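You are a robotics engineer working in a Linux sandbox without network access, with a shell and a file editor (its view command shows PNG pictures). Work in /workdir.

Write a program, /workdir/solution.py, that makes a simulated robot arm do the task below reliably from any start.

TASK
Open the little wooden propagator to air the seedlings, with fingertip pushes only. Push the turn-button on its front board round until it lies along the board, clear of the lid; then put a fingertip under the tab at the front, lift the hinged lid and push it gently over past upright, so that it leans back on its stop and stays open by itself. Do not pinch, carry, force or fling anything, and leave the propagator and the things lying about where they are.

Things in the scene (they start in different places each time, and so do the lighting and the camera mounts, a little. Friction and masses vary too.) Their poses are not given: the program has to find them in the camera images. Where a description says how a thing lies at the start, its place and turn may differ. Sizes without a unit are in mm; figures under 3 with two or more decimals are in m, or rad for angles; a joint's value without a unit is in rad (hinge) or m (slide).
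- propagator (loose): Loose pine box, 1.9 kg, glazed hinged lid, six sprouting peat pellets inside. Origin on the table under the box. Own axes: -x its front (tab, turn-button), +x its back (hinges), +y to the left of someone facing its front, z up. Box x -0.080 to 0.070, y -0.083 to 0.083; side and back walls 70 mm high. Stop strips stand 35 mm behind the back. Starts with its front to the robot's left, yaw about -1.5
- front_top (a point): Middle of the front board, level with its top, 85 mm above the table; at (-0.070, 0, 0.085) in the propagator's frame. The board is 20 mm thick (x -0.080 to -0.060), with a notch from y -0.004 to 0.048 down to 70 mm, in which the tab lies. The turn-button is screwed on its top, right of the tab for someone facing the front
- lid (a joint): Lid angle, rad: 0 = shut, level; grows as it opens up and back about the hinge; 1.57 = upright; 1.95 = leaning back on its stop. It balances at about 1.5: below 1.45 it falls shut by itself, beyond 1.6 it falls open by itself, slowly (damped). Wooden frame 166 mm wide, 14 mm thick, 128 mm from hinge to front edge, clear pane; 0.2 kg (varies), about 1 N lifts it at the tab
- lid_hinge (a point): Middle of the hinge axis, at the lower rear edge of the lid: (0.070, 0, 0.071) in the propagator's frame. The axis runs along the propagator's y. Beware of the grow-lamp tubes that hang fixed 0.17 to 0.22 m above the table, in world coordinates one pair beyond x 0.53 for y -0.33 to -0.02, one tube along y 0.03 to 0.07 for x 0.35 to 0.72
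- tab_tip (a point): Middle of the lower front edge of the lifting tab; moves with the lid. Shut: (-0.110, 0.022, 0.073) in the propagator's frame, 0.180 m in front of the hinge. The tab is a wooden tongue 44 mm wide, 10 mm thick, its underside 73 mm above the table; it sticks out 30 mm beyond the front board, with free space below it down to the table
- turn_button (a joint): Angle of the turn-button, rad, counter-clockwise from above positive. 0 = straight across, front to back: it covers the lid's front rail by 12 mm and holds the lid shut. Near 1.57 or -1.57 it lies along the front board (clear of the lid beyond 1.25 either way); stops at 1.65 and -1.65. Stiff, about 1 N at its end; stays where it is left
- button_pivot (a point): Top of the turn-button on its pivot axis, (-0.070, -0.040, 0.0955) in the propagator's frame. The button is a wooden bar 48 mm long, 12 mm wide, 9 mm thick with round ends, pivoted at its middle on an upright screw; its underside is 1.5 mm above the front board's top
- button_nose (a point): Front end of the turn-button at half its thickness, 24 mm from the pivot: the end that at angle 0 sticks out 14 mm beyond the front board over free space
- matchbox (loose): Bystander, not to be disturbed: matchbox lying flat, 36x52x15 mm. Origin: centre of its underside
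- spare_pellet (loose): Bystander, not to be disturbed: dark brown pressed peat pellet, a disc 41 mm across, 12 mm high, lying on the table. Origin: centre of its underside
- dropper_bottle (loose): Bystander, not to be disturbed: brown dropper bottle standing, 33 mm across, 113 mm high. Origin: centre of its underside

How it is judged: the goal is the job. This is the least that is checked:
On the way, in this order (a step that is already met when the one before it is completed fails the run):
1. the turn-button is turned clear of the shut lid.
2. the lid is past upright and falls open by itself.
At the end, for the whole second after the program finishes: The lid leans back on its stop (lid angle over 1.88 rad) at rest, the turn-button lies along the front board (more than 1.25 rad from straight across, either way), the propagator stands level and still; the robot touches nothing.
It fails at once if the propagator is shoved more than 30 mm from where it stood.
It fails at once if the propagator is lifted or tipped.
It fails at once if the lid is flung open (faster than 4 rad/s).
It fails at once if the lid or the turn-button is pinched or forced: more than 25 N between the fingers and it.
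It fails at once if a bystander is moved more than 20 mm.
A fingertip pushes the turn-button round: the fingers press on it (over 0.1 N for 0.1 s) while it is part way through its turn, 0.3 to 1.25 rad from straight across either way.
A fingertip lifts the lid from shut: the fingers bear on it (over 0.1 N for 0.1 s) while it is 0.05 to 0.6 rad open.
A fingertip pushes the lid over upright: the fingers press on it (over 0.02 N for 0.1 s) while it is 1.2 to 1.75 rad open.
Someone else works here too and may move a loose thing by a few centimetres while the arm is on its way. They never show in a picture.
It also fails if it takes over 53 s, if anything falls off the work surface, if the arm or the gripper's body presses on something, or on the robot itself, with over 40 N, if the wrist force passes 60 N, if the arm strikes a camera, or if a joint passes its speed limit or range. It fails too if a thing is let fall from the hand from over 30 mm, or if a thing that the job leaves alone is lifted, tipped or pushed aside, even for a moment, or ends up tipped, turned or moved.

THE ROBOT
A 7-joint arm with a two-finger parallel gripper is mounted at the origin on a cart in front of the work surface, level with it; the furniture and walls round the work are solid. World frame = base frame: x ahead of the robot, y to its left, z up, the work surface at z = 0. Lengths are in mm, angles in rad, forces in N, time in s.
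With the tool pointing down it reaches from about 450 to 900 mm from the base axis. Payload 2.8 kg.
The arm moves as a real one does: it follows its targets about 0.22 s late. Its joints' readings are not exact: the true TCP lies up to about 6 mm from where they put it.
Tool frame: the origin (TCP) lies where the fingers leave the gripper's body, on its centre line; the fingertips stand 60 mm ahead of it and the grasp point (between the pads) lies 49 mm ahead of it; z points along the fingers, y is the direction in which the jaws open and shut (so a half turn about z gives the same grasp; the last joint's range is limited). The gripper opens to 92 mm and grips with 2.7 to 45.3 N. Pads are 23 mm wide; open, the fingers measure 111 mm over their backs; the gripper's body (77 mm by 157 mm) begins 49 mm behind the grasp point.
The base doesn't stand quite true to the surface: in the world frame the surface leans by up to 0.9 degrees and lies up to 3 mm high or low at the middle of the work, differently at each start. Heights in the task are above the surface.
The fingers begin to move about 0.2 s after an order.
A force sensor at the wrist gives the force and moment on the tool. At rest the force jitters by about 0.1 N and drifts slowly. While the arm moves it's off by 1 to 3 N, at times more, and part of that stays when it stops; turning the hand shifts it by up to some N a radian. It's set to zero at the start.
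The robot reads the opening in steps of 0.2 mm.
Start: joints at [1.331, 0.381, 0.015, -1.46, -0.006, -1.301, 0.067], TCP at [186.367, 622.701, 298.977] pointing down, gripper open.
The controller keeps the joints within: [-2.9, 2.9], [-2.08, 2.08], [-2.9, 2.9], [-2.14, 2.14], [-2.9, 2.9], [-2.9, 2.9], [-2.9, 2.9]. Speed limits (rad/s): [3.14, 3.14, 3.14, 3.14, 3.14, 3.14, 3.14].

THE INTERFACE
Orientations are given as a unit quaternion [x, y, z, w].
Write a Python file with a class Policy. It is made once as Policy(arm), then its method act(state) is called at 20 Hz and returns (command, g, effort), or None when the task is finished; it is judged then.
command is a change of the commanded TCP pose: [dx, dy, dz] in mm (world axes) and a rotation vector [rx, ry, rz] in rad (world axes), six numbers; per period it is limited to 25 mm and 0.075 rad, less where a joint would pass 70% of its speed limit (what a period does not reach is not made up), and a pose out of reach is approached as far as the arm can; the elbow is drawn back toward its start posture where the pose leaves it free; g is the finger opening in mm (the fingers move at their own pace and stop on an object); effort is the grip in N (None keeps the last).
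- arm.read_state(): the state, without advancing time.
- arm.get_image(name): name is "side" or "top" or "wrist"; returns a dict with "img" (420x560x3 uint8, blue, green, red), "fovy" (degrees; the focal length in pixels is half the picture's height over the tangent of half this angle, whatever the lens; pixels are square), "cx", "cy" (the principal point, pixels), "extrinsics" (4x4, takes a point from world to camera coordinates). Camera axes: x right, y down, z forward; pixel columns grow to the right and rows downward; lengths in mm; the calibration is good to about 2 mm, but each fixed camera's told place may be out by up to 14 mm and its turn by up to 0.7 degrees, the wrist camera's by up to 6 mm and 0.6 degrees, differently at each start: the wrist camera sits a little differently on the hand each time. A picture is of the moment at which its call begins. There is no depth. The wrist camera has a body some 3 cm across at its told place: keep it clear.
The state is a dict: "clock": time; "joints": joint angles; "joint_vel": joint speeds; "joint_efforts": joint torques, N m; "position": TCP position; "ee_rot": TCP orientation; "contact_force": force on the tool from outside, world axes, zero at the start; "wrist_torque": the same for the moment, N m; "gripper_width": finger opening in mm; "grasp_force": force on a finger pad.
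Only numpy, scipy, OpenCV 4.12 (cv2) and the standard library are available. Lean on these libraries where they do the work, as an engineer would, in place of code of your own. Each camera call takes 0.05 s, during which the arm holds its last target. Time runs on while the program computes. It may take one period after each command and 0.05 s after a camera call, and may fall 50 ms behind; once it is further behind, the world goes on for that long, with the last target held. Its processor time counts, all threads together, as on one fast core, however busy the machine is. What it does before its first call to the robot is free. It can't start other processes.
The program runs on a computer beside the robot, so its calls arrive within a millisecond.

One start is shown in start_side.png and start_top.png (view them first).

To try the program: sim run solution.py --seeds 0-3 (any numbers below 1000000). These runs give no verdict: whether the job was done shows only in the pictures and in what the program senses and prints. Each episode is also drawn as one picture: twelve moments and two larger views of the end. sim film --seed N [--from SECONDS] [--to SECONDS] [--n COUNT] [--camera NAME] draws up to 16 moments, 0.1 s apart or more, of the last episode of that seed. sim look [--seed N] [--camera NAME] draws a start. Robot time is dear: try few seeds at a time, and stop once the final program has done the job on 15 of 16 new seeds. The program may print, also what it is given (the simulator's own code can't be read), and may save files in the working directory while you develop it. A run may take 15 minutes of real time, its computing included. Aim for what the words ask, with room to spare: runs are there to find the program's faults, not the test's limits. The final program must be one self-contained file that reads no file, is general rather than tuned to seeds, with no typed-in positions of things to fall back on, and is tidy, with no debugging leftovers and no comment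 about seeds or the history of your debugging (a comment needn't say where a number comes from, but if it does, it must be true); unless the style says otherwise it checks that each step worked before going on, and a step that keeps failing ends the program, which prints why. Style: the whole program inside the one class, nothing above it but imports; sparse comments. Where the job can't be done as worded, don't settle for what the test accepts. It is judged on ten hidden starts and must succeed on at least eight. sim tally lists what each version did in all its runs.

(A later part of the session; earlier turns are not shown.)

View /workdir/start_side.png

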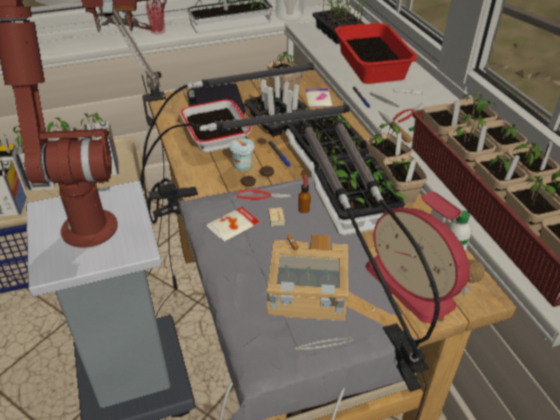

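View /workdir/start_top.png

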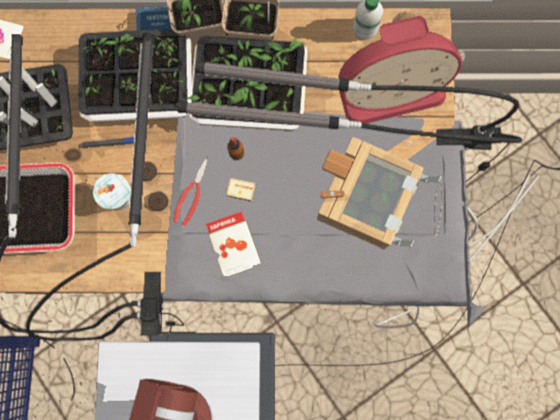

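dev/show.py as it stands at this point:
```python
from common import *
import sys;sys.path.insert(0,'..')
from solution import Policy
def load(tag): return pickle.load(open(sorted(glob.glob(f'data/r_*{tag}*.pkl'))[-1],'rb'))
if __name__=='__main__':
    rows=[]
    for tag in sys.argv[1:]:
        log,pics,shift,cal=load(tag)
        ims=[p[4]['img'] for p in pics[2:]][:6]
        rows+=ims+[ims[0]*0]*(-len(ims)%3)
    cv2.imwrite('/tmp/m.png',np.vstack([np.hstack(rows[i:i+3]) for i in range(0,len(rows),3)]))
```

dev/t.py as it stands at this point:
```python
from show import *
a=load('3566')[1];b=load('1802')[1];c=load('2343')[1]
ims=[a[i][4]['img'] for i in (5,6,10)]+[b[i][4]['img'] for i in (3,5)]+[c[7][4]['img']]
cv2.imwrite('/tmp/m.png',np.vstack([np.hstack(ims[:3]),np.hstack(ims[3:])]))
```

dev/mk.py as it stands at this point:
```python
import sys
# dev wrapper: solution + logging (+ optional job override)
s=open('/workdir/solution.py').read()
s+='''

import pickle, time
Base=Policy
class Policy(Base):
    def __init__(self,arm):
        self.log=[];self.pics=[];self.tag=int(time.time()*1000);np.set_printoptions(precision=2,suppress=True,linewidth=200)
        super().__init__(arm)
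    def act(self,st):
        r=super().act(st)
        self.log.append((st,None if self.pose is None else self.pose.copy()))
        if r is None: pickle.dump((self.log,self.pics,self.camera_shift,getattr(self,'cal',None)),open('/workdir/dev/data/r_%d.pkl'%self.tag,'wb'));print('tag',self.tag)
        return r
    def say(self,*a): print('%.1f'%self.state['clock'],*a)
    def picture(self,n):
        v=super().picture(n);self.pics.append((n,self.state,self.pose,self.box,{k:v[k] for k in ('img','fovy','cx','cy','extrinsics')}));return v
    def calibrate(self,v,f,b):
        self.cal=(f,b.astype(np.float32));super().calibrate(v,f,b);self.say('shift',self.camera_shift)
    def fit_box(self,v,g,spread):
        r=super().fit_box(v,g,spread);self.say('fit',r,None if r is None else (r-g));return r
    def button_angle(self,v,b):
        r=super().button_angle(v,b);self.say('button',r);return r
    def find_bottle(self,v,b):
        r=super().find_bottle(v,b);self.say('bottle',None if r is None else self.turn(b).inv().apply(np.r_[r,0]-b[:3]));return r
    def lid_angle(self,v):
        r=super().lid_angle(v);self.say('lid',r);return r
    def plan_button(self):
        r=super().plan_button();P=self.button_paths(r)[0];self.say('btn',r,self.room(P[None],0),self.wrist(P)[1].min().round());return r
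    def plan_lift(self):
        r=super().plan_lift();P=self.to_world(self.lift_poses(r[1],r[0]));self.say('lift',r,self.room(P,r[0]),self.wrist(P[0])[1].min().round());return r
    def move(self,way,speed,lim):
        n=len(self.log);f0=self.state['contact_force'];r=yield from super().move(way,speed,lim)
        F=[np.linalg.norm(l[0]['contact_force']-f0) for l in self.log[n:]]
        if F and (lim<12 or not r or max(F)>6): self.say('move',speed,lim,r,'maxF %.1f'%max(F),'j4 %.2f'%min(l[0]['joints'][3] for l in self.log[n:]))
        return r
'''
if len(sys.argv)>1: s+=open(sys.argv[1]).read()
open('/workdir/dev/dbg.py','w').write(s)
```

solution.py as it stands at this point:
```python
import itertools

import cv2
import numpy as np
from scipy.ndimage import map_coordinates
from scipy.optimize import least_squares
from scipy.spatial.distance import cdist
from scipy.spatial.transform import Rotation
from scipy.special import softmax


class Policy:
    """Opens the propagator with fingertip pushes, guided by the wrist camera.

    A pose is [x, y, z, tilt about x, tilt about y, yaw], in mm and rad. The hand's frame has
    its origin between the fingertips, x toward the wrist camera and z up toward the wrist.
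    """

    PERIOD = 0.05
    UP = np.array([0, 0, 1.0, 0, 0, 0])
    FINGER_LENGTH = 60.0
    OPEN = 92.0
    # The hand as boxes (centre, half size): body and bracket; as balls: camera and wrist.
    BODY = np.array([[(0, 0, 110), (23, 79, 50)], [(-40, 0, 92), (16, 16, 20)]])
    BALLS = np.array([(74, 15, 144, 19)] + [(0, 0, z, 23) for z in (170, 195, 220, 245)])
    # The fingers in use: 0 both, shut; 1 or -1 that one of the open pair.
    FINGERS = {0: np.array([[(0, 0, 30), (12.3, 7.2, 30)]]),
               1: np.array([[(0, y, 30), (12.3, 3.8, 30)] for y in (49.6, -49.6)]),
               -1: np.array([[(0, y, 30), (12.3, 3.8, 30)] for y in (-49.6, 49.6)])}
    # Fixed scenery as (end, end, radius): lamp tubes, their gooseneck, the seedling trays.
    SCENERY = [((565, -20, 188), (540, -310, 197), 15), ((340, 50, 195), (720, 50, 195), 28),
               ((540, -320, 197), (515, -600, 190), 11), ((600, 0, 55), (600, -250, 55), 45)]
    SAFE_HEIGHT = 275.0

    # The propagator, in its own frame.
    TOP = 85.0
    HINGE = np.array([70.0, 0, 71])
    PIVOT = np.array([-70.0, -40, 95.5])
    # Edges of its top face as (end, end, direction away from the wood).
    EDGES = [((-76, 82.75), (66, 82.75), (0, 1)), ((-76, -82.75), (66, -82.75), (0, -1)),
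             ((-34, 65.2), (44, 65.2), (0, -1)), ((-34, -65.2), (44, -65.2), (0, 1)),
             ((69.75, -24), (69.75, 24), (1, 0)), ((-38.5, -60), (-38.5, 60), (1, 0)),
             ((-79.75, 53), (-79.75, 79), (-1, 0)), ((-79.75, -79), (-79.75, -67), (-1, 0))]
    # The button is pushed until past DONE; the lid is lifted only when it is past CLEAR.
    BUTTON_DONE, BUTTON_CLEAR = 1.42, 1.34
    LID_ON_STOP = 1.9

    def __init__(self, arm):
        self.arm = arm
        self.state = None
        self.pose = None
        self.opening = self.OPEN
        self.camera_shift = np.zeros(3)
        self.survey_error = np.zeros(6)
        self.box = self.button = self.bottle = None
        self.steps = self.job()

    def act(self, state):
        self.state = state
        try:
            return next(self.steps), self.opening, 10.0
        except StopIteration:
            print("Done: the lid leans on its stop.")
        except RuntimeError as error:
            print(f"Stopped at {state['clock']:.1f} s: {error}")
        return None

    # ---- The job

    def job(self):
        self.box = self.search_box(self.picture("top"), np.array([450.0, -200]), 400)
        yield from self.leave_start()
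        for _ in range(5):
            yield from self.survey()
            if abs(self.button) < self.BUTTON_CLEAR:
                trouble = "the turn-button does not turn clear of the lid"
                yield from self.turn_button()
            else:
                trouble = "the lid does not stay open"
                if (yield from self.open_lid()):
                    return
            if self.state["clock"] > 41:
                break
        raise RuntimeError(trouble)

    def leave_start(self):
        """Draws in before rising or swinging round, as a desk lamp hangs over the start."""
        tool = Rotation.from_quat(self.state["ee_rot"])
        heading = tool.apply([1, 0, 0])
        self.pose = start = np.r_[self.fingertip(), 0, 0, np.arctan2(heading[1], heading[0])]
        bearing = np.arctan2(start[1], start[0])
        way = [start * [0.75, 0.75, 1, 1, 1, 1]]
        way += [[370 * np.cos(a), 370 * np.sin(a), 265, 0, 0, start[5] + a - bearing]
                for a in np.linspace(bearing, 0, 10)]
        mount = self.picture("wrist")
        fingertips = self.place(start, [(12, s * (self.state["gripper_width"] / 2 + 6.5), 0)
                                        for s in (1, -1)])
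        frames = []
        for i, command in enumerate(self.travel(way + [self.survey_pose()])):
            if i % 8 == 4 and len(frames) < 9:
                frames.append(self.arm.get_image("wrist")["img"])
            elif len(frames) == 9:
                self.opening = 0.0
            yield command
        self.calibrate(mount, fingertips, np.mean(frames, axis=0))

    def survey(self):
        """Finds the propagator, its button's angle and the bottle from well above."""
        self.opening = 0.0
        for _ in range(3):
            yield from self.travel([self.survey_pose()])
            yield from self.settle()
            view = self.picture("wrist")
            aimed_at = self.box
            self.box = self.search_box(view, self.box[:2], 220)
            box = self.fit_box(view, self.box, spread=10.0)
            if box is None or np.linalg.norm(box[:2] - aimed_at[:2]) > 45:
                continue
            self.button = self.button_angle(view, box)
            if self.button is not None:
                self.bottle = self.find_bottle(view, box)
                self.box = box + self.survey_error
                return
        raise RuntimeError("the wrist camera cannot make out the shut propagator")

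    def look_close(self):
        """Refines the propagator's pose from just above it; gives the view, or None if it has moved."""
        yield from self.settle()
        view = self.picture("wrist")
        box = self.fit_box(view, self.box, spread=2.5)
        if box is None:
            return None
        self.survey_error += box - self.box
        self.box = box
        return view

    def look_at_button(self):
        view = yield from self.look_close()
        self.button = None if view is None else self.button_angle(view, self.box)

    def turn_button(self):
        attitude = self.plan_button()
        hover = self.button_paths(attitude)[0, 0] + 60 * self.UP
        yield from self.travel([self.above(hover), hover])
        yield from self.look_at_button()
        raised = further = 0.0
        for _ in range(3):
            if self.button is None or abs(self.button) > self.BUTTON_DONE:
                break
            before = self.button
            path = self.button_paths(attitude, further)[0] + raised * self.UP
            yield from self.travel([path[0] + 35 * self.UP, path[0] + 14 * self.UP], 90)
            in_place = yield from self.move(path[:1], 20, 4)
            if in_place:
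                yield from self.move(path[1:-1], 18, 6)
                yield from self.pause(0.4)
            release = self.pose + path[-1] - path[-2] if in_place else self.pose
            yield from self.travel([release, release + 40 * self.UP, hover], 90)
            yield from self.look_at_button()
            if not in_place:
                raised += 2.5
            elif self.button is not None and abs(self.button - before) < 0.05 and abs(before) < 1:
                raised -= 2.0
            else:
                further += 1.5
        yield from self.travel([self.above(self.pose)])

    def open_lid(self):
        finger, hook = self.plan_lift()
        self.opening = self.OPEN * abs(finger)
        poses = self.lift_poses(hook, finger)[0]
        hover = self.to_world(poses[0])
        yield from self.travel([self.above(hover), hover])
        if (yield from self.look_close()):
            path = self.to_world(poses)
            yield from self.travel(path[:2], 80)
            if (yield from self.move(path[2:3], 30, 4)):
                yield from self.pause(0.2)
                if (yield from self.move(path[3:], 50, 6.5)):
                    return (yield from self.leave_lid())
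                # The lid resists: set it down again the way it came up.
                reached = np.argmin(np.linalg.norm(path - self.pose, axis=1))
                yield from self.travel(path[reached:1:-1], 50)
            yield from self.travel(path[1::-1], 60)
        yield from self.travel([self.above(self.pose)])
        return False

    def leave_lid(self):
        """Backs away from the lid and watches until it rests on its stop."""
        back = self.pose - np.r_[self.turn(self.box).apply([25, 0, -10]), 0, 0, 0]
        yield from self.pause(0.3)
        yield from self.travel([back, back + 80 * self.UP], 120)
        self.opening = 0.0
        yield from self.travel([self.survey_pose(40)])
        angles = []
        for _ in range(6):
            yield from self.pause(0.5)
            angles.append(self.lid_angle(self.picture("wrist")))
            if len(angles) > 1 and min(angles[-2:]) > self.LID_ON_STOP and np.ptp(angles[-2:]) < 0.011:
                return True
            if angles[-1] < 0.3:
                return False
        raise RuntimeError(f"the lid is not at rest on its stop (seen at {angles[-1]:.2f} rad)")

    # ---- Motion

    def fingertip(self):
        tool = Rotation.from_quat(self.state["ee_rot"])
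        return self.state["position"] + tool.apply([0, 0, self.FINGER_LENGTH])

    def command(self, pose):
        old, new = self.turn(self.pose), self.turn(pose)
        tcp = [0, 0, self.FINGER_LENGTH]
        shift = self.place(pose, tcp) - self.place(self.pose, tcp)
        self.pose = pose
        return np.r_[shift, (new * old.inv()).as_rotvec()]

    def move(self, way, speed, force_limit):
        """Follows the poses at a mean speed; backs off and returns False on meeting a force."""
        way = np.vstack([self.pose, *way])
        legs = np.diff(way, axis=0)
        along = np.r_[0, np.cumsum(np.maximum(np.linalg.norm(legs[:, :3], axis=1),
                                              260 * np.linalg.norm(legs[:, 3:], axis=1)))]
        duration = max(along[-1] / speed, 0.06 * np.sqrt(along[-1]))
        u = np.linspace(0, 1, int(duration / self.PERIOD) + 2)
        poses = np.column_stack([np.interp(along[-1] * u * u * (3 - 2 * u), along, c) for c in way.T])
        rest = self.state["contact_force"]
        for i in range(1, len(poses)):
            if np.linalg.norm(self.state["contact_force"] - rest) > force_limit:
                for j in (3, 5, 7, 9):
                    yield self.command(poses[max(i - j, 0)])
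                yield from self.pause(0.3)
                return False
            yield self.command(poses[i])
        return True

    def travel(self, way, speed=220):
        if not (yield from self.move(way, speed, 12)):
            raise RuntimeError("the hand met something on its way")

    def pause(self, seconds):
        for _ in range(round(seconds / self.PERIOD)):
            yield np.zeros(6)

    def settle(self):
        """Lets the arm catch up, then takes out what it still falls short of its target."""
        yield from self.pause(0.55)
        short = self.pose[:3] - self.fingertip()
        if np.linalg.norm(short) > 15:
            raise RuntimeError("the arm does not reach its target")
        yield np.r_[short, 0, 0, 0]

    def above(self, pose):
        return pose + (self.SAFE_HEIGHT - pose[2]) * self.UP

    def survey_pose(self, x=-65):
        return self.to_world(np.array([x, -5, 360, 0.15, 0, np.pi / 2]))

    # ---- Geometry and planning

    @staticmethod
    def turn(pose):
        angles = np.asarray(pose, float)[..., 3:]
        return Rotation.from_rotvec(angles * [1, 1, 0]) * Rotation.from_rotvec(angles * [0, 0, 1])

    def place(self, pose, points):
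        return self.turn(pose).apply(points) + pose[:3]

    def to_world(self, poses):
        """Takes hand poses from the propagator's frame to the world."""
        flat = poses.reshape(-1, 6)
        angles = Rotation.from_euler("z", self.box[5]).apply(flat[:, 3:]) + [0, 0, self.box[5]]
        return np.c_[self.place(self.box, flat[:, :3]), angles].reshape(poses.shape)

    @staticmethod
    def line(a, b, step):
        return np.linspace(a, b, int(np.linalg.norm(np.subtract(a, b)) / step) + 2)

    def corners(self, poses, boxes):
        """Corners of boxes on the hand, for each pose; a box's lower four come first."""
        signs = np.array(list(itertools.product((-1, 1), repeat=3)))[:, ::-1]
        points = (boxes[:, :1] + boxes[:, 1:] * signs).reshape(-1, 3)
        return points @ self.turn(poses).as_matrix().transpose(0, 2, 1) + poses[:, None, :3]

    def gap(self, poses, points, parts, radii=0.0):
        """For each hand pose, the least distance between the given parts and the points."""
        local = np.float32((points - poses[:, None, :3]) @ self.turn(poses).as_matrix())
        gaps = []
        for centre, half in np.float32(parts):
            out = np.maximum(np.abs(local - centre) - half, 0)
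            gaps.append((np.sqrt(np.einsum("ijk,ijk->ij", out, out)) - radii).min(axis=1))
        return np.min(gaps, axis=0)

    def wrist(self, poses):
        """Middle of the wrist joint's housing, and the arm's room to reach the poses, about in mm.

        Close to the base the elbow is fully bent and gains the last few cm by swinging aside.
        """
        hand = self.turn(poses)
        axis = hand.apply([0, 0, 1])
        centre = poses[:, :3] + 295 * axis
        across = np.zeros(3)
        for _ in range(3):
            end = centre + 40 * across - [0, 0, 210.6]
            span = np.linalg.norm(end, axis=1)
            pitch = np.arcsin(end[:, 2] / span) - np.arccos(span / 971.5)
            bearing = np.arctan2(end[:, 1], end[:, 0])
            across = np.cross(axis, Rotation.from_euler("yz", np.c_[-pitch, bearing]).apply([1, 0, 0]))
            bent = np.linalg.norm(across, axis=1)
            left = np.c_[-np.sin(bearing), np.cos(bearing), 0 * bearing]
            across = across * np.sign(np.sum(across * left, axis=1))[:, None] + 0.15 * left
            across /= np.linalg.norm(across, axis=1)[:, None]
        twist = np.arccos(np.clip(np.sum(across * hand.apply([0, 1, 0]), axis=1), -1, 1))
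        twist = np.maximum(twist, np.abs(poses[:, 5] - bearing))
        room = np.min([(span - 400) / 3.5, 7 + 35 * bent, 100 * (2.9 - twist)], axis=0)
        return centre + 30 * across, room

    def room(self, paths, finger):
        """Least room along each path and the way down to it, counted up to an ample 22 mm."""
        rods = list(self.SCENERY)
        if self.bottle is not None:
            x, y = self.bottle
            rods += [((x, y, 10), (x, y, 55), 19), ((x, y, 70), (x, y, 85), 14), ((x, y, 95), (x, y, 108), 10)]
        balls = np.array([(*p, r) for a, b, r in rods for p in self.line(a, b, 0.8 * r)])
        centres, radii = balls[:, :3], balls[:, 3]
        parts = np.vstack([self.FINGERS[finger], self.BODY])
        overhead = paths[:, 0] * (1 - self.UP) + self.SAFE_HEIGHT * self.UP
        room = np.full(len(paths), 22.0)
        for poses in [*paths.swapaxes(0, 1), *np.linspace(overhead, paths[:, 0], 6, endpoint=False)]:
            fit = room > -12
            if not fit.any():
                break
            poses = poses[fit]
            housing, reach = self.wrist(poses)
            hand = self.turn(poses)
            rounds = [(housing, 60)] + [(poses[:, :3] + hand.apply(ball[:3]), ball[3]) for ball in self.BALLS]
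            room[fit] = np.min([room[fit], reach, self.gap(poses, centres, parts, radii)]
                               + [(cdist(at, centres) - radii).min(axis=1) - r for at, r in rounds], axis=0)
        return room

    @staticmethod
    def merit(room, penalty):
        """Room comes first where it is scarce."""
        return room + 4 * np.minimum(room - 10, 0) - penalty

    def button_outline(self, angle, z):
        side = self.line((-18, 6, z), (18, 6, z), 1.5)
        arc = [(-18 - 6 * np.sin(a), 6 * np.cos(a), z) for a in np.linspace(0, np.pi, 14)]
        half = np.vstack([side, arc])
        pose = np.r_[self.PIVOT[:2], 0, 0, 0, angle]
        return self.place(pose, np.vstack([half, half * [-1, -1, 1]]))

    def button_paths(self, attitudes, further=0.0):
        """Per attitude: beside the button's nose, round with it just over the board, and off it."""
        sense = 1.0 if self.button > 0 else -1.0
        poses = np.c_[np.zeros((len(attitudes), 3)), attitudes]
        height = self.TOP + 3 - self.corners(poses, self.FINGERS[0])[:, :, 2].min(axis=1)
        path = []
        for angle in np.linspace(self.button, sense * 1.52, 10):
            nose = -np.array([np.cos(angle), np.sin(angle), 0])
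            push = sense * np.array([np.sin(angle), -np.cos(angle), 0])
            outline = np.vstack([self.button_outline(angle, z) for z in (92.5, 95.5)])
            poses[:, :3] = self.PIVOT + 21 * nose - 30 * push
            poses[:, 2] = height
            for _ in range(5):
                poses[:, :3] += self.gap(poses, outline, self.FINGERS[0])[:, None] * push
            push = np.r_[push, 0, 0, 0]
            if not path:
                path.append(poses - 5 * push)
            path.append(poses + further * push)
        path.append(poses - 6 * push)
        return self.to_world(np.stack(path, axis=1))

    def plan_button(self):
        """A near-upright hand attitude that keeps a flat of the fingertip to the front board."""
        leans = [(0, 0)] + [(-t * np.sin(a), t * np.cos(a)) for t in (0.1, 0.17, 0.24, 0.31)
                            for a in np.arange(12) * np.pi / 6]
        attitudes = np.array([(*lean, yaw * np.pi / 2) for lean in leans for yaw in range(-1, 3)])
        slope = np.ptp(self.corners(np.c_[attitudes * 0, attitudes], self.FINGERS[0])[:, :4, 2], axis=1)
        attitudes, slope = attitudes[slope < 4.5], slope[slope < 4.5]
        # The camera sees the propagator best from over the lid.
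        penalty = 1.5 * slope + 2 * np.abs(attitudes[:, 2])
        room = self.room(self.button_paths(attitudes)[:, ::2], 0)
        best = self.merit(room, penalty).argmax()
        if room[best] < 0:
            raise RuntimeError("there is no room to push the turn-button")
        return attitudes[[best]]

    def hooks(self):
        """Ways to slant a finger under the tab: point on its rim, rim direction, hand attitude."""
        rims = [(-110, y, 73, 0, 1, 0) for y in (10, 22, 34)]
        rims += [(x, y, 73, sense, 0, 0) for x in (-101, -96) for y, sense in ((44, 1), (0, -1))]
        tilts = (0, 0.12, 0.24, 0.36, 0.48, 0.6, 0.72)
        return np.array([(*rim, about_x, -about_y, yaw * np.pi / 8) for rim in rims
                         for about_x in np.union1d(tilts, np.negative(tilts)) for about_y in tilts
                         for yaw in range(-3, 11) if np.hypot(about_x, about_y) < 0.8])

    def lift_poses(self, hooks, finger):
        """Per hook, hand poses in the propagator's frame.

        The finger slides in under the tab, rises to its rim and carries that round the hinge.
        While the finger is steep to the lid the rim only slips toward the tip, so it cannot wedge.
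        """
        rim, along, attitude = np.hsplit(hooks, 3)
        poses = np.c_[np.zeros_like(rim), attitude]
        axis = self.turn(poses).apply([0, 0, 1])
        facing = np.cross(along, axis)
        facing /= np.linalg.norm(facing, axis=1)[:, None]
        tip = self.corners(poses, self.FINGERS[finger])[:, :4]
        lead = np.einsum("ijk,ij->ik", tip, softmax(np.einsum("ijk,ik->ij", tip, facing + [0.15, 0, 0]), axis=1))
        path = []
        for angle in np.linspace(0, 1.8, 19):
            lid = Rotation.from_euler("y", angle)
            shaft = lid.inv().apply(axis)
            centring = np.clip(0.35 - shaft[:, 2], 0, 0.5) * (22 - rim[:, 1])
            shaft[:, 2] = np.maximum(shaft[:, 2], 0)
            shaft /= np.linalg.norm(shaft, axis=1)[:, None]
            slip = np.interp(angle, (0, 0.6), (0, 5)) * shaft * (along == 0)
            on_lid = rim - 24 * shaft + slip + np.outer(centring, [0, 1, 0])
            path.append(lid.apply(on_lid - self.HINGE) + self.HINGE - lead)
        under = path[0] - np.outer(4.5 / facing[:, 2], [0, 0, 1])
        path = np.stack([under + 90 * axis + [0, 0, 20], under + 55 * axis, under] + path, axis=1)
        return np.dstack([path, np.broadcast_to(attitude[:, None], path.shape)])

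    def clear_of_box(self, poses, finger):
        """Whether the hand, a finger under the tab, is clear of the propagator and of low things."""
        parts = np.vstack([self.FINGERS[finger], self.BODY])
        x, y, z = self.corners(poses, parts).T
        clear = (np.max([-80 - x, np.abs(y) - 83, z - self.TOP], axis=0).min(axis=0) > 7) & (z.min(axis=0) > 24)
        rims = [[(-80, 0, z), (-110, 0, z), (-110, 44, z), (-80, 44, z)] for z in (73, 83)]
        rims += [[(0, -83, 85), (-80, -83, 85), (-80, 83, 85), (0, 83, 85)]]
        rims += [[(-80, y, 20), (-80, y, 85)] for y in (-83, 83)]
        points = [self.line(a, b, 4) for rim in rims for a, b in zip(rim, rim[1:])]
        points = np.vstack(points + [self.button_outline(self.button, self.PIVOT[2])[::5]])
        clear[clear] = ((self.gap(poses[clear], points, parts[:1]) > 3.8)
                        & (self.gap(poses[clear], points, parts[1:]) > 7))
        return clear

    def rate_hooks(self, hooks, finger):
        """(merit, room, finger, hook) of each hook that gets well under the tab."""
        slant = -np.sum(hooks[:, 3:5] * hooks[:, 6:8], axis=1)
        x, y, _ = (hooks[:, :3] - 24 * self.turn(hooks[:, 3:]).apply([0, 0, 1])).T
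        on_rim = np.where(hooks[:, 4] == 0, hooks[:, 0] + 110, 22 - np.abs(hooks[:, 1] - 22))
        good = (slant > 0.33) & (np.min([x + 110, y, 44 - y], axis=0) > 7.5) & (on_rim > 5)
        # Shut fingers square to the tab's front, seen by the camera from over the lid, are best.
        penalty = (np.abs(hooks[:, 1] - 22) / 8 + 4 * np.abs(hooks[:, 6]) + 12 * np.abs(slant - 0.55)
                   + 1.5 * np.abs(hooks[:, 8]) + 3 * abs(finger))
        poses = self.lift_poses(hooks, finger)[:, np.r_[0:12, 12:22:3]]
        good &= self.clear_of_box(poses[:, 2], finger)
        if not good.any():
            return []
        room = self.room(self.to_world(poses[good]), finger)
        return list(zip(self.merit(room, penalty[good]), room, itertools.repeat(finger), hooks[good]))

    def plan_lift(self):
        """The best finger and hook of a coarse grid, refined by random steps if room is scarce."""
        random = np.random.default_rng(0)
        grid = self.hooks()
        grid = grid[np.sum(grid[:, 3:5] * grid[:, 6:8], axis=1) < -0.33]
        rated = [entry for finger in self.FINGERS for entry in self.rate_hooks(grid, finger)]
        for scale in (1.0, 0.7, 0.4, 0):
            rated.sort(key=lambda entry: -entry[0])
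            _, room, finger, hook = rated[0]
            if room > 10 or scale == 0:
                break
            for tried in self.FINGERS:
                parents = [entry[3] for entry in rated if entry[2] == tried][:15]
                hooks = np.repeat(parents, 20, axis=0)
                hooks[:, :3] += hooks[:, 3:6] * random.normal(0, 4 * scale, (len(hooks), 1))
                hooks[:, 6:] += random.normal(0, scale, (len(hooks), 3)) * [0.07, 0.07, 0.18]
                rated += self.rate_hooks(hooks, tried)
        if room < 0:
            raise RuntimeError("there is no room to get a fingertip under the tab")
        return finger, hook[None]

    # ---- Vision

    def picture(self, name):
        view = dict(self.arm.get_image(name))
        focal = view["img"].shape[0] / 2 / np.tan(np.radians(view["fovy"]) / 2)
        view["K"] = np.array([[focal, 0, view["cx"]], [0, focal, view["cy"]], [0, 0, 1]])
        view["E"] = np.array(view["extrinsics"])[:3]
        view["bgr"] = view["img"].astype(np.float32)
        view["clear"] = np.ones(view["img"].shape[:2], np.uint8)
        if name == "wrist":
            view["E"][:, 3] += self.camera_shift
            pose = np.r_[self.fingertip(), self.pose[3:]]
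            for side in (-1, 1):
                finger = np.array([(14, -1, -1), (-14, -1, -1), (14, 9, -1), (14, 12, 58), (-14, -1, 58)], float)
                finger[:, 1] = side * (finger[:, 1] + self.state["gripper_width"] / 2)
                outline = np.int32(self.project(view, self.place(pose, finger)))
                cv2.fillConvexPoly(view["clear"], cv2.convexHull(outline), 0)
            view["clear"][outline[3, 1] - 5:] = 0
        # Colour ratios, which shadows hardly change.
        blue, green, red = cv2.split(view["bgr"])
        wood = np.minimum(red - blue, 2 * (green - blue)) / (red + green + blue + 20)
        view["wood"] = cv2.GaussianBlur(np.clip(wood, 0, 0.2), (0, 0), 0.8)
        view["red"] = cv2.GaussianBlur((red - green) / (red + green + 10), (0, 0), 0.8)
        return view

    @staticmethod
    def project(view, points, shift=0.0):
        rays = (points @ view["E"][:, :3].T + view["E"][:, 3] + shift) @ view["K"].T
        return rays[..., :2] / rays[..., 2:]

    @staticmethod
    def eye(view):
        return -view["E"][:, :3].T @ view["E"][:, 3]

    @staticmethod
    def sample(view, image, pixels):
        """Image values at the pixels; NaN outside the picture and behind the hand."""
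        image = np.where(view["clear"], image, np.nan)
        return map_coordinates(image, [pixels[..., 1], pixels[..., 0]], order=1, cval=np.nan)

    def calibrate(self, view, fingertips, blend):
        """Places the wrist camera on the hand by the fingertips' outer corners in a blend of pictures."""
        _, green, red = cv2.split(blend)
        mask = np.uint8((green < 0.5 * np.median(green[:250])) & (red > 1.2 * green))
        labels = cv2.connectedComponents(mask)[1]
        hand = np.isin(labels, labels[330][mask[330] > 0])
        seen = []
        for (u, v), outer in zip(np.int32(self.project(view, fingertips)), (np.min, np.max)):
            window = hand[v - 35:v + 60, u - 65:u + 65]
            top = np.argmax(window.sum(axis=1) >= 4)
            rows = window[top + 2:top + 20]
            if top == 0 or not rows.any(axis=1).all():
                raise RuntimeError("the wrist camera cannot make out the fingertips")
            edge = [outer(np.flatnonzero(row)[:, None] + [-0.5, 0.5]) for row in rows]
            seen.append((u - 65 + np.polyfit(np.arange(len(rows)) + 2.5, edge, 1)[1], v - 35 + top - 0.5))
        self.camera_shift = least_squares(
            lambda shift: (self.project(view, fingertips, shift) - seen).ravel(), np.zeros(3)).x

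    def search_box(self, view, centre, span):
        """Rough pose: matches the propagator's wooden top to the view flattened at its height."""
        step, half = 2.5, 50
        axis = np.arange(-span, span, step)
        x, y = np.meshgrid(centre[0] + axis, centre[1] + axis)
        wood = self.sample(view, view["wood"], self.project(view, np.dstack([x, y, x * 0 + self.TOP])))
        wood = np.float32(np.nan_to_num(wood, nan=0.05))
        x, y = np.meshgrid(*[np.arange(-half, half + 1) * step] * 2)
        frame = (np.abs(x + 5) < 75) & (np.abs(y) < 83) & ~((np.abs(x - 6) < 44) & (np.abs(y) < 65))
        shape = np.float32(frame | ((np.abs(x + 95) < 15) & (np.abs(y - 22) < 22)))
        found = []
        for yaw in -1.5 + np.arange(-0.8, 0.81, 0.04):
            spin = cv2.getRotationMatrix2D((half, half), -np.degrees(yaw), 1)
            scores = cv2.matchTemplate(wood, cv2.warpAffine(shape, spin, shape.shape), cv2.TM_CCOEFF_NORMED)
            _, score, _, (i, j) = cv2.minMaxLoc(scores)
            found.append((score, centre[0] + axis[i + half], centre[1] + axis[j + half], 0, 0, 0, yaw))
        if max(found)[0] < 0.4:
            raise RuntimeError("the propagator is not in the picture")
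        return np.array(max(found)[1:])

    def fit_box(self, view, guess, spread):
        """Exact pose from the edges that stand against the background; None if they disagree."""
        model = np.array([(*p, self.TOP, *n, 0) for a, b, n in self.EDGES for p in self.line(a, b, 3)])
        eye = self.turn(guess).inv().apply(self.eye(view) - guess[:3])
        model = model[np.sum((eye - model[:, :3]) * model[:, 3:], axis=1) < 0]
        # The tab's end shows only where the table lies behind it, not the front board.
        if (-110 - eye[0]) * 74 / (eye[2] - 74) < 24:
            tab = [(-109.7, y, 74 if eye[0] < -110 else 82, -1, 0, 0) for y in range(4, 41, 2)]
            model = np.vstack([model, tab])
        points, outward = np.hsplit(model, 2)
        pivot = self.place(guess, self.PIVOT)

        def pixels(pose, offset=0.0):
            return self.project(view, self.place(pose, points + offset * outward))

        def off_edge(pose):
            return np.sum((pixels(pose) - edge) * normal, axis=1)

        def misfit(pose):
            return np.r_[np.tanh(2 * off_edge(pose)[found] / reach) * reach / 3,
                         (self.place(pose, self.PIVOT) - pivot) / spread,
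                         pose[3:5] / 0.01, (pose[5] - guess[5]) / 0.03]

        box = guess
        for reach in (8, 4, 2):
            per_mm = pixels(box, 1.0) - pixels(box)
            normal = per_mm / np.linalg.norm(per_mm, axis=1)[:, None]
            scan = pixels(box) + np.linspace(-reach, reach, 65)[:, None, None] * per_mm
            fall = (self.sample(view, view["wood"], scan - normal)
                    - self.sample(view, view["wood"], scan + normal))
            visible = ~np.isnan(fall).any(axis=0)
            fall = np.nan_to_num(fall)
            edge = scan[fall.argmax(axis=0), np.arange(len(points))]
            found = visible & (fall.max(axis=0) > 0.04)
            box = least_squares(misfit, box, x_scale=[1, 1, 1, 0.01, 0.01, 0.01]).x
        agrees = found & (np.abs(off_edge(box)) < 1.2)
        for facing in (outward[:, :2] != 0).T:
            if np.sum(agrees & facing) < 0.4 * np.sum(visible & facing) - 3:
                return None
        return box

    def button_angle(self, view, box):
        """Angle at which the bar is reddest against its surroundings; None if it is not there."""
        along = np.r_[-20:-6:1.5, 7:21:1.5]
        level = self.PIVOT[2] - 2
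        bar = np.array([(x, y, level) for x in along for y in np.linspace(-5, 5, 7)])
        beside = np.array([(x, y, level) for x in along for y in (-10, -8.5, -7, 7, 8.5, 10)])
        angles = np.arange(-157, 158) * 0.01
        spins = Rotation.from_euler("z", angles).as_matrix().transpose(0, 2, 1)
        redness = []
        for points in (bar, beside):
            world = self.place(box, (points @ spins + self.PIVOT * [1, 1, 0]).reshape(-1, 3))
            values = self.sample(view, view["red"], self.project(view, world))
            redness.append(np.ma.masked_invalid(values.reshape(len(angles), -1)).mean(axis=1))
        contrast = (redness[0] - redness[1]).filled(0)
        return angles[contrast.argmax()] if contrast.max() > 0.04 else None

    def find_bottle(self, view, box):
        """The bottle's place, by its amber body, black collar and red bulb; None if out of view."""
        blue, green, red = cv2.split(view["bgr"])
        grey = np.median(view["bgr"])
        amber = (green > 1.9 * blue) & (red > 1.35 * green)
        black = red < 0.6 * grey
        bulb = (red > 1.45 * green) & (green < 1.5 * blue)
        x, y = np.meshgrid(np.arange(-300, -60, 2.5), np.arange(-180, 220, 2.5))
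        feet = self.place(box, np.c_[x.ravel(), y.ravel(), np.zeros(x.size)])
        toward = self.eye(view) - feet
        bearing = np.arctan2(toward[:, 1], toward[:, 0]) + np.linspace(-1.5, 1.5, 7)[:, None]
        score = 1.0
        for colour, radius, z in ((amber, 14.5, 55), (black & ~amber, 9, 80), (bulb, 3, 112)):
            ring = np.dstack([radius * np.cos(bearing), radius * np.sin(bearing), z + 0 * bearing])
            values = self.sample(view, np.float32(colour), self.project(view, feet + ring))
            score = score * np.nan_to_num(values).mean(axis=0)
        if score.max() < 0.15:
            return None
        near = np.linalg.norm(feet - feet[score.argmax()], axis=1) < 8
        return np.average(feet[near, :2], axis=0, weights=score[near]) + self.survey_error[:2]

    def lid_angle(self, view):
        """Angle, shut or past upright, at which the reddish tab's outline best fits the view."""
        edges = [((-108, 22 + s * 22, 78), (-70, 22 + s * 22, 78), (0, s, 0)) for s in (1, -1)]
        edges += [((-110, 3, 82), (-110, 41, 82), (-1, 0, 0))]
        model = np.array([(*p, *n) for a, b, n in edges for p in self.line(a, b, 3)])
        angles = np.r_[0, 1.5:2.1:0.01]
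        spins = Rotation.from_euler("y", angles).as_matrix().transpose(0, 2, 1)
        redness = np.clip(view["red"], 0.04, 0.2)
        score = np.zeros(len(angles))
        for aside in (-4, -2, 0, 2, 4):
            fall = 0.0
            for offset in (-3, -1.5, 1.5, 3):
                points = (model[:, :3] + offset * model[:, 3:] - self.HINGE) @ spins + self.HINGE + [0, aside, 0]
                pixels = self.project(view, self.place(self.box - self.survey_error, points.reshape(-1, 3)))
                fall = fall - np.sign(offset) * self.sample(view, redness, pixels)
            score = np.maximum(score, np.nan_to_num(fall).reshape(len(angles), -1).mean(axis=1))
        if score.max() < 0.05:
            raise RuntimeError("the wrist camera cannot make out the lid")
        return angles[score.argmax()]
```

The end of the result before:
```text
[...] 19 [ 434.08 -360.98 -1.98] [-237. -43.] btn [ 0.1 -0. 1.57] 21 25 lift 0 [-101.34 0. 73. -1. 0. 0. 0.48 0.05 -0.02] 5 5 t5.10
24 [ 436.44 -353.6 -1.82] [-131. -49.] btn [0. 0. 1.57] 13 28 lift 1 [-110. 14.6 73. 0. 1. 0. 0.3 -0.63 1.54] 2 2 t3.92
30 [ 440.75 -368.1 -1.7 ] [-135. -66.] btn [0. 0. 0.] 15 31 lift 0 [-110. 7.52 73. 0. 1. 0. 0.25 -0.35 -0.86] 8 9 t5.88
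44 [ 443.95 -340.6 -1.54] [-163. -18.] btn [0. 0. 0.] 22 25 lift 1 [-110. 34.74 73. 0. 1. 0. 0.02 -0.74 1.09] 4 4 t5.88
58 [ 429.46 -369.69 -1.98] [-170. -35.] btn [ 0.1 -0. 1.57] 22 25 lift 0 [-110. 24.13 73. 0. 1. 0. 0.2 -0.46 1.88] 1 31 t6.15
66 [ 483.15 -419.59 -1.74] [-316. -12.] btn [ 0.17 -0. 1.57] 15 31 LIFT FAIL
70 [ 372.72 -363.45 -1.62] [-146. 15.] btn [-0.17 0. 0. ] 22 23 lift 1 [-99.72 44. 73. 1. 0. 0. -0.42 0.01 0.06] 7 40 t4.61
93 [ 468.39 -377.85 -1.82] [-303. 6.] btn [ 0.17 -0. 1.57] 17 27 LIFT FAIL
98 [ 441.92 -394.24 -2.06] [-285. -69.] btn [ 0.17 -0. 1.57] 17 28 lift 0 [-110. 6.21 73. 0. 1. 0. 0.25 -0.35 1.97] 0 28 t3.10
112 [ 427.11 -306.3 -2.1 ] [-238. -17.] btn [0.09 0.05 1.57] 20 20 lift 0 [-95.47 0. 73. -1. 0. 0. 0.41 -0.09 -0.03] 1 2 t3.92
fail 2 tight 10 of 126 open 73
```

```bash
cd /workdir; python3 - <<'E'
s=open('solution.py').read()
def between(a,b,new):
    global s
    i=s.index(a);j=s.index(b,i) if b else len(s);s=s[:i]+new+s[j:]
def rep(a,b):
    global s
    assert s.count(a)==1,a;s=s.replace(a,b)
between('        for _ in range(5):\n            yield from self.survey()','    def leave_start','''        trouble = "the way to the propagator took too long"
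        while self.state["clock"] < self.LAST_START:
            yield from self.survey()
            if abs(self.button) < self.BUTTON_CLEAR:
                yield from self.turn_button()
                trouble = "the turn-button was not clear of the lid in time"
            else:
                trouble = yield from self.open_lid()
                if trouble is None:
                    return
        raise RuntimeError(trouble)

''')
rep('    PERIOD = 0.05\n','    PERIOD = 0.05\n    LAST_START = 35.0\n')
between('    def open_lid','    # ---- Motion','''    def open_lid(self):
        """Gives None once the lid rests on its stop, or else what went wrong."""
        finger, hook = self.plan_lift()
        self.opening = self.OPEN * abs(finger)
        poses = self.lift_poses(hook, finger)[0]
        hover = self.to_world(poses[0])
        yield from self.travel([self.above(hover), hover])
        trouble = "the propagator is not where it was seen"
        if (yield from self.look_close()):
            path = self.to_world(poses)
            trouble = "the fingertip does not get under the tab"
            yield from self.travel(path[:2], 80)
            if (yield from self.move(path[2:3], 30, 4)):
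                yield from self.pause(0.2)
                if (yield from self.move(path[3:], 58, 6.5)):
                    return (yield from self.leave_lid())
                trouble = "the lid resists being lifted"
                reached = np.argmin(np.linalg.norm(path - self.pose, axis=1))
                yield from self.travel(path[reached:1:-1], 58)
            yield from self.travel(path[1::-1], 60)
        yield from self.travel([self.above(self.pose)])
        return trouble

    def leave_lid(self):
        """Backs away from the lid and watches until it rests on its stop."""
        back = self.pose - np.r_[self.turn(self.box).apply([25, 0, -10]), 0, 0, 0]
        yield from self.pause(0.3)
        yield from self.travel([back, back + 80 * self.UP], 120)
        self.opening = 0.0
        yield from self.travel([self.survey_pose(40)])
        before = 0.0
        for _ in range(6):
            yield from self.pause(0.5)
            angle = self.lid_angle(self.picture("wrist"))
            if angle == 0:
                return "the lid is still shut"
            if angle > self.LID_ON_STOP and abs(angle - before) < 0.015:
                return None
            before = angle
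        raise RuntimeError(f"the lid is not at rest on its stop (seen at {angle:.2f} rad)")

''')
open('solution.py','w').write(s)
m=open('dev/mk.py').read()
m=m.replace("'j4 %.2f'%min(l[0]['joints'][3] for l in self.log[n:]))","'q',self.state['joints'],'err %.1f'%(np.linalg.norm(self.fingertip()-self.pose[:3])))")
open('dev/mk.py','w').write(m)
E
python3 dev/mk.py; sim run dev/dbg.py --seeds 11,24,98,4
```

```text
seed 11: ran (33.64 s, 0.44 s of it while the program computed)
  peaks (forces smoothed over 0.04 s; joint_speed as a share of its limit): {'wrist_N': 2.55, 'joint_speed': 0.42}
  printed:
    5.3 shift [2.83 5.8  2.32]
    6.0 fit [ 406.77 -343.6    -0.14   -0.     -0.     -1.79] [-0.73  1.4  -0.14 -0.   -0.   -0.01]
    6.0 button -0.35000000000000003
    6.0 bottle [-154.52   56.39    0.1 ]
    6.0 btn [[0. 0. 0.]] [21.33] 21.0
    9.2 fit [ 407.28 -341.52   -0.04   -0.     -0.     -1.79] [ 0.52  2.08  0.11 -0.   -0.    0.  ]
    9.2 button -0.35000000000000003
    10.5 move 20 4 True maxF 0.9 q [-0.18  0.19 -0.3  -2.08  0.08 -0.88  1.25] err 3.1
    12.6 move 18 6 True maxF 2.4 q [-0.2   0.26 -0.29 -2.    0.09 -0.89  1.24] err 1.9
    14.6 fit [ 407.34 -341.13    0.1    -0.     -0.     -1.79] [ 0.06  0.39  0.14 -0.    0.   -0.  ]
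    14.6 button -1.5
    17.8 fit [ 406.92 -344.24    1.16   -0.     -0.     -1.79] [-0.42 -0.61  1.16 -0.   -0.   -0.01]
    17.8 button -1.45
    17.8 bottle [-157.78   56.37   -1.05]
    17.8 lift (0, array([[-110.  ,   10.  ,   73.  ,    0.  ,    1.  ,    0.  ,    0.12,   -0.36,    2.36]])) [10.9] 13.0
    20.5 fit [ 409.3  -341.41    1.71   -0.     -0.01   -1.78] [ 1.8   0.36  0.31  0.   -0.    0.  ]
    23.1 move 30 4 True maxF 0.6 q [ 0.15  0.37 -0.38 -2.13 -0.41 -0.58 -0.44] err 2.3
    29.0 move 58 6.5 True maxF 2.8 q [-0.31  0.21 -0.34 -1.81 -0.27 -0.89 -1.07] err 1.7
    31.7 lid 1.9400000000000004
    32.3 lid 1.9400000000000004
    Done: the lid leans on its stop.
    tag 1799221160844
seed 24: ran (33.43 s, 0.83 s of it while the program computed)
  peaks (forces smoothed over 0.04 s; joint_speed as a share of its limit): {'wrist_N': 3.28, 'joint_speed': 0.36}
  printed:
    5.5 shift [-3.68 -3.37  0.27]
    6.1 fit [ 451.69 -377.58    2.65    0.01   -0.     -1.81] [-0.81 -0.08  2.65  0.01 -0.   -0.03]
    6.1 button 0.06
    6.1 bottle [-150.91  -68.62   -3.71]
    6.1 btn [[ 0.17 -0.    1.57]] [22.] 24.0
    7.8 fit [ 450.9  -378.34    4.2    -0.     -0.     -1.81] [-0.79 -0.76  1.56 -0.01  0.   -0.01]
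    7.8 button 0.12
    9.1 move 20 4 True maxF 1.1 q [-0.23  0.28 -0.31 -1.96  0.19 -0.76 -0.41] err 3.1
    11.8 move 18 6 True maxF 1.8 q [-0.25  0.22 -0.33 -2.04  0.19 -0.74 -0.45] err 0.8
    13.8 fit [ 450.93 -378.62    4.18   -0.     -0.     -1.81] [ 0.03 -0.29 -0.02 -0.    0.    0.  ]
    13.8 button 1.48
    15.8 fit [ 451.61 -378.24    3.24    0.01   -0.     -1.81] [ 0.69  0.38  3.24  0.01 -0.    0.01]
    15.8 button 1.51
    15.8 bottle [-149.48  -69.08   -4.11]
    15.8 lift (0, array([[-100.82,    0.  ,   73.  ,   -1.  ,    0.  ,    0.  ,    0.5 ,    0.03,    0.01]])) [1.91] 9.0
    19.7 fit [ 450.12 -379.43    4.6    -0.     -0.     -1.81] [-0.73 -0.13 -0.17  0.   -0.    0.  ]
    22.3 move 30 4 True maxF 1.0 q [-0.22  0.32 -0.37 -2.11  0.88 -0.38  0.48] err 2.2
    27.9 move 58 6.5 True maxF 3.5 q [-0.68  0.26 -0.27 -1.73  0.54 -0.85  0.57] err 2.0
    31.5 lid 1.9600000000000004
    32.1 lid 1.9600000000000004
    Done: the lid leans on its stop.
    tag 1799221161967
seed 98: ran (33.42 s, 0.77 s of it while the program computed)
  peaks (forces smoothed over 0.04 s; joint_speed as a share of its limit): {'wrist_N': 3.51, 'joint_speed': 0.4}
  printed:
    5.6 move 220 12 True maxF 6.8 q [ 0.07  0.16 -0.7  -1.55  0.13 -1.33 -0.16] err 7.2
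    5.6 shift [-1.63  2.01 -3.36]
    6.2 fit [ 419.13 -384.59    3.94    0.01   -0.     -2.05] [-0.87  0.41  3.94  0.01 -0.    0.01]
    6.2 button -0.4
    6.2 bottle [-294.9   -32.15   -5.74]
    6.2 btn [[-0.    0.1   1.57]] [20.81] 35.0
    8.0 fit [ 420.04 -384.25    4.49    0.     -0.01   -2.06] [ 0.91  0.35  0.56 -0.   -0.   -0.  ]
    8.0 button -0.4
    9.3 move 20 4 True maxF 1.0 q [-0.32  0.29 -0.27 -1.93  0.22 -0.95 -0.22] err 3.6
    11.6 move 18 6 True maxF 1.7 q [-0.42  0.34 -0.18 -1.86  0.19 -0.96 -0.22] err 1.4
    13.6 fit [ 419.97 -384.42    4.76    0.     -0.     -2.06] [-0.06 -0.17  0.27  0.    0.    0.  ]
    13.6 button -1.47
    15.6 fit [ 419.18 -385.43    5.      0.     -0.     -2.05] [ 1.71  1.49  5.    0.   -0.    0.01]
    15.6 button -1.47
    15.6 bottle [-296.09  -31.4    -6.41]
    15.6 lift (0, array([[-101.17,    0.  ,   73.  ,   -1.  ,    0.  ,    0.  ,    0.46,    0.03,   -0.06]])) [7.95] 8.0
    18.9 move 220 12 True maxF 6.8 q [ 0.01  0.05 -0.5  -2.13  0.1  -0.51  1.56] err 15.4
    19.5 fit [ 416.2  -385.08    4.47   -0.      0.     -2.06] [-3.83  0.17 -1.36 -0.01  0.01 -0.  ]
    22.2 move 30 4 True maxF 1.1 q [-0.11  0.34 -0.44 -2.12  0.6  -0.29  1.08] err 2.2
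    27.8 move 58 6.5 True maxF 3.4 q [-0.57  0.19 -0.4  -1.82  0.43 -0.78  0.92] err 2.2
    31.0 move 220 12 True maxF 6.2 q [-0.71  0.1  -0.06 -1.55  0.05 -1.33 -0.23] err 1.5
    31.5 lid 1.9400000000000004
    32.1 lid 1.9400000000000004
    Done: the lid leans on its stop.
    tag 1799221162235
seed 4: ran (38.55 s, 0.55 s of it while the program computed)
  peaks (forces smoothed over 0.04 s; joint_speed as a share of its limit): {'wrist_N': 5.1, 'joint_speed': 0.49}
  printed:
    5.3 shift [ 0.86 -0.69  3.47]
    6.0 fit [ 433.91 -334.64    7.69    0.      0.     -1.29] [-1.09  0.36  7.69  0.    0.    0.01]
    6.0 button 0.09
    6.0 bottle None
    6.0 btn [[0. 0. 0.]] [20.07] 20.0
    9.2 fit [ 434.63 -335.1     6.17   -0.      0.     -1.29] [ 0.72 -0.46 -1.52 -0.01 -0.   -0.  ]
    9.2 button 0.11
    10.4 move 20 4 True maxF 0.9 q [-0.19  0.23 -0.33 -2.02  0.09 -0.9   0.72] err 3.1
    12.8 move 18 6 True maxF 2.5 q [-0.22  0.2  -0.36 -2.07  0.09 -0.89  0.66] err 1.3
    14.8 fit [ 434.85 -335.49    6.03   -0.      0.     -1.29] [ 0.21 -0.38 -0.14  0.   -0.    0.  ]
    14.8 button 1.49
    18.1 fit [ 433.92 -335.42    8.11    0.      0.     -1.29] [1.57 0.06 8.11 0.   0.   0.01]
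    18.1 button 1.49
    18.1 bottle [-207.14  168.29   -8.49]
    18.1 lift (0, array([[-110.  ,   22.  ,   73.  ,    0.  ,    1.  ,    0.  ,   -0.24,   -0.36,   -1.18]])) [18.78] 19.0
    22.5 move 220 12 True maxF 7.3 q [-0.08  0.16  0.02 -2.05 -0.48 -1.09  2.66] err 9.4
    23.1 fit [ 435.34 -335.01    6.04    0.      0.     -1.28] [ 0.49  1.26 -0.41  0.    0.    0.01]
    25.7 move 30 4 True maxF 1.1 q [ 0.04  0.36 -0.2  -2.11 -0.51 -0.81  2.69] err 2.9
    31.6 move 58 6.5 True maxF 5.5 q [-0.29  0.36 -0.22 -1.63 -0.39 -1.1   2.14] err 1.9
    36.1 move 220 12 True maxF 6.9 q [-0.72  0.15  0.03 -1.49  0.11 -1.42 -0.94] err 1.3
    36.6 lid 1.9300000000000004
    37.2 lid 1.9300000000000004
    Done: the lid leans on its stop.
    tag 1799221160740
seed 4 drawn, picture: /workdir/pics/film_14_4.png
seed 11 drawn, picture: /workdir/pics/film_14_11.png
seed 24 drawn, picture: /workdir/pics/film_14_24.png
seed 98 drawn, picture: /workdir/pics/film_14_98.png
4 run
```

```bash
cd /workdir; sim tally | tail -3; sim film --seed 24 --from 20 --to 29 --n 9; cd dev; cat > t.py <<'E'
from show import *
for tag in ('0740','1967'):
  log,pics,shift,cal=load(tag);p=Policy(None);b=pics[-1][3];Rb=p.turn(b).inv();t0=25.6 if tag=='0740' else 22.2
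  L=[l for l in log if t0<l[0]['clock']<t0+6];f0=L[0][0]['contact_force']
  for st,ps in L[::4]: print('%.1f'%st['clock'],Rb.apply(ps[:3]-b[:3]).round(),Rb.apply(st['contact_force']-f0))
E
python3 t.py
```

View /workdir/pics/film_14_24.png

```text
version 7, dev/dbg.py: 2 runs, on seeds 11,19; peak wrist force 2 N, highest fall 0 mm, largest shift of a thing to be left alone 0 mm
version 8, dev/dbg.py: 4 runs, on seeds 4,11,24,98; peak wrist force 5 N, highest fall 0 mm, largest shift of a thing to be left alone 0 mm
The program as it stands hasn't run.
picture: /workdir/pics/part_2_24.png
25.6 [-112.   24.   33.] [0. 0. 0.]
25.9 [-112.   24.   33.] [-0.13  0.06  0.35]
26.1 [-112.   24.   34.] [-0.42 -0.04  0.42]
26.2 [-112.   24.   37.] [-0.42  0.25  0.32]
26.4 [-112.   24.   43.] [-0.33 -0.39  0.05]
26.6 [-112.   24.   50.] [-0.16  0.03 -0.01]
26.9 [-111.   24.   60.] [-1.06 -0.37 -1.27]
27.1 [-110.   24.   70.] [-2.36 -0.45 -0.85]
27.2 [-109.   24.   82.] [-3.09 -0.32 -0.53]
27.4 [-105.   24.   95.] [-3.86 -0.38 -0.65]
27.6 [-101.   24.  109.] [-5.22 -0.8   0.05]
27.9 [-96.  24. 124.] [-4.67  0.15  0.8 ]
28.1 [-89.  24. 138.] [-5.06  0.23  0.34]
28.2 [-80.  24. 152.] [-3.61  0.55  0.72]
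28.4 [-70.  24. 166.] [-2.42  1.38  0.06]
28.6 [-58.  24. 178.] [-1.17  0.56  0.17]
28.9 [-44.  24. 190.] [-1.04  0.65 -0.79]
29.1 [-30.  24. 199.] [-0.83 -0.11 -0.34]
29.2 [-16.  24. 208.] [-0.59 -1.16 -0.75]
29.4 [ -1.  24. 215.] [-1.02 -0.02  0.19]
29.6 [ 14.  24. 220.] [-1.13 -0.11 -0.04]
29.9 [ 29.  24. 223.] [-0.43 -0.04  0.64]
30.1 [ 42.  24. 225.] [-0.53 -0.21  0.46]
30.2 [ 55.  24. 226.] [-0.73  0.05  0.12]
30.4 [ 67.  24. 226.] [-0.22  0.23 -0.03]
30.6 [ 77.  24. 226.] [-0.45  0.08  0.29]
30.9 [ 85.  24. 225.] [-0.57 -0.22  0.27]
31.1 [ 91.  23. 223.] [-0.31  0.07  0.14]
31.2 [ 96.  23. 223.] [-0.01  0.11  0.48]
31.4 [ 98.  23. 222.] [-0.51 -0.27  0.13]
22.2 [-113.    5.   39.] [0. 0. 0.]
22.4 [-113.    5.   39.] [ 0.1  -0.13 -0.22]
22.6 [-113.    5.   41.] [-0.03 -0.14 -0.23]
22.8 [-113.    5.   44.] [-0.09 -0.05 -0.27]
23.0 [-113.    5.   50.] [-0.1  -0.27 -0.21]
23.2 [-113.    5.   58.] [ 0.03 -0.19 -1.29]
23.4 [-112.    5.   67.] [ 0.2  -0.78 -1.47]
23.6 [-110.    4.   78.] [ 0.71 -1.09 -1.36]
23.8 [-107.    4.   90.] [ 0.34 -1.17 -1.71]
24.0 [-103.    4.  103.] [ 0.09 -1.23 -1.64]
24.2 [-98.   3. 117.] [ 0.66 -1.09 -1.95]
24.4 [-91.   3. 131.] [ 0.67 -0.79 -1.03]
24.6 [-82.   3. 145.] [ 0.44 -0.72 -1.68]
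24.8 [-72.   3. 158.] [ 0.69 -0.84 -1.32]
25.0 [-60.   3. 170.] [ 1.   -1.12 -1.62]
25.2 [-47.   3. 182.] [ 0.48 -2.29 -1.93]
25.4 [-33.   3. 192.] [-0.18 -2.27 -1.57]
25.6 [-18.   3. 200.] [-0.32 -2.14 -0.78]
25.8 [ -3.   3. 206.] [-0.04 -2.09 -1.36]
26.0 [ 12.   4. 211.] [-0.11 -3.31 -0.56]
26.2 [ 26.   6. 215.] [ 0.33 -1.79 -0.61]
26.4 [ 40.   7. 216.] [-0.55  0.19 -0.18]
26.6 [ 53.   9. 217.] [-0.79 -0.64 -0.06]
26.8 [ 64.  10. 217.] [-0.2   0.4  -0.37]
27.0 [ 74.  12. 217.] [ 0.09 -0.39 -0.28]
27.2 [ 82.  12. 216.] [ 0.13 -0.09 -0.07]
27.4 [ 88.  13. 214.] [-0.13 -0.38 -0.2 ]
27.6 [ 92.  14. 214.] [ 0.1   0.02 -0.16]
27.8 [ 94.  14. 213.] [ 0.19 -0.14  0.06]
28.0 [ 94.  14. 213.] [ 0.18 -0.23 -0.02]
```

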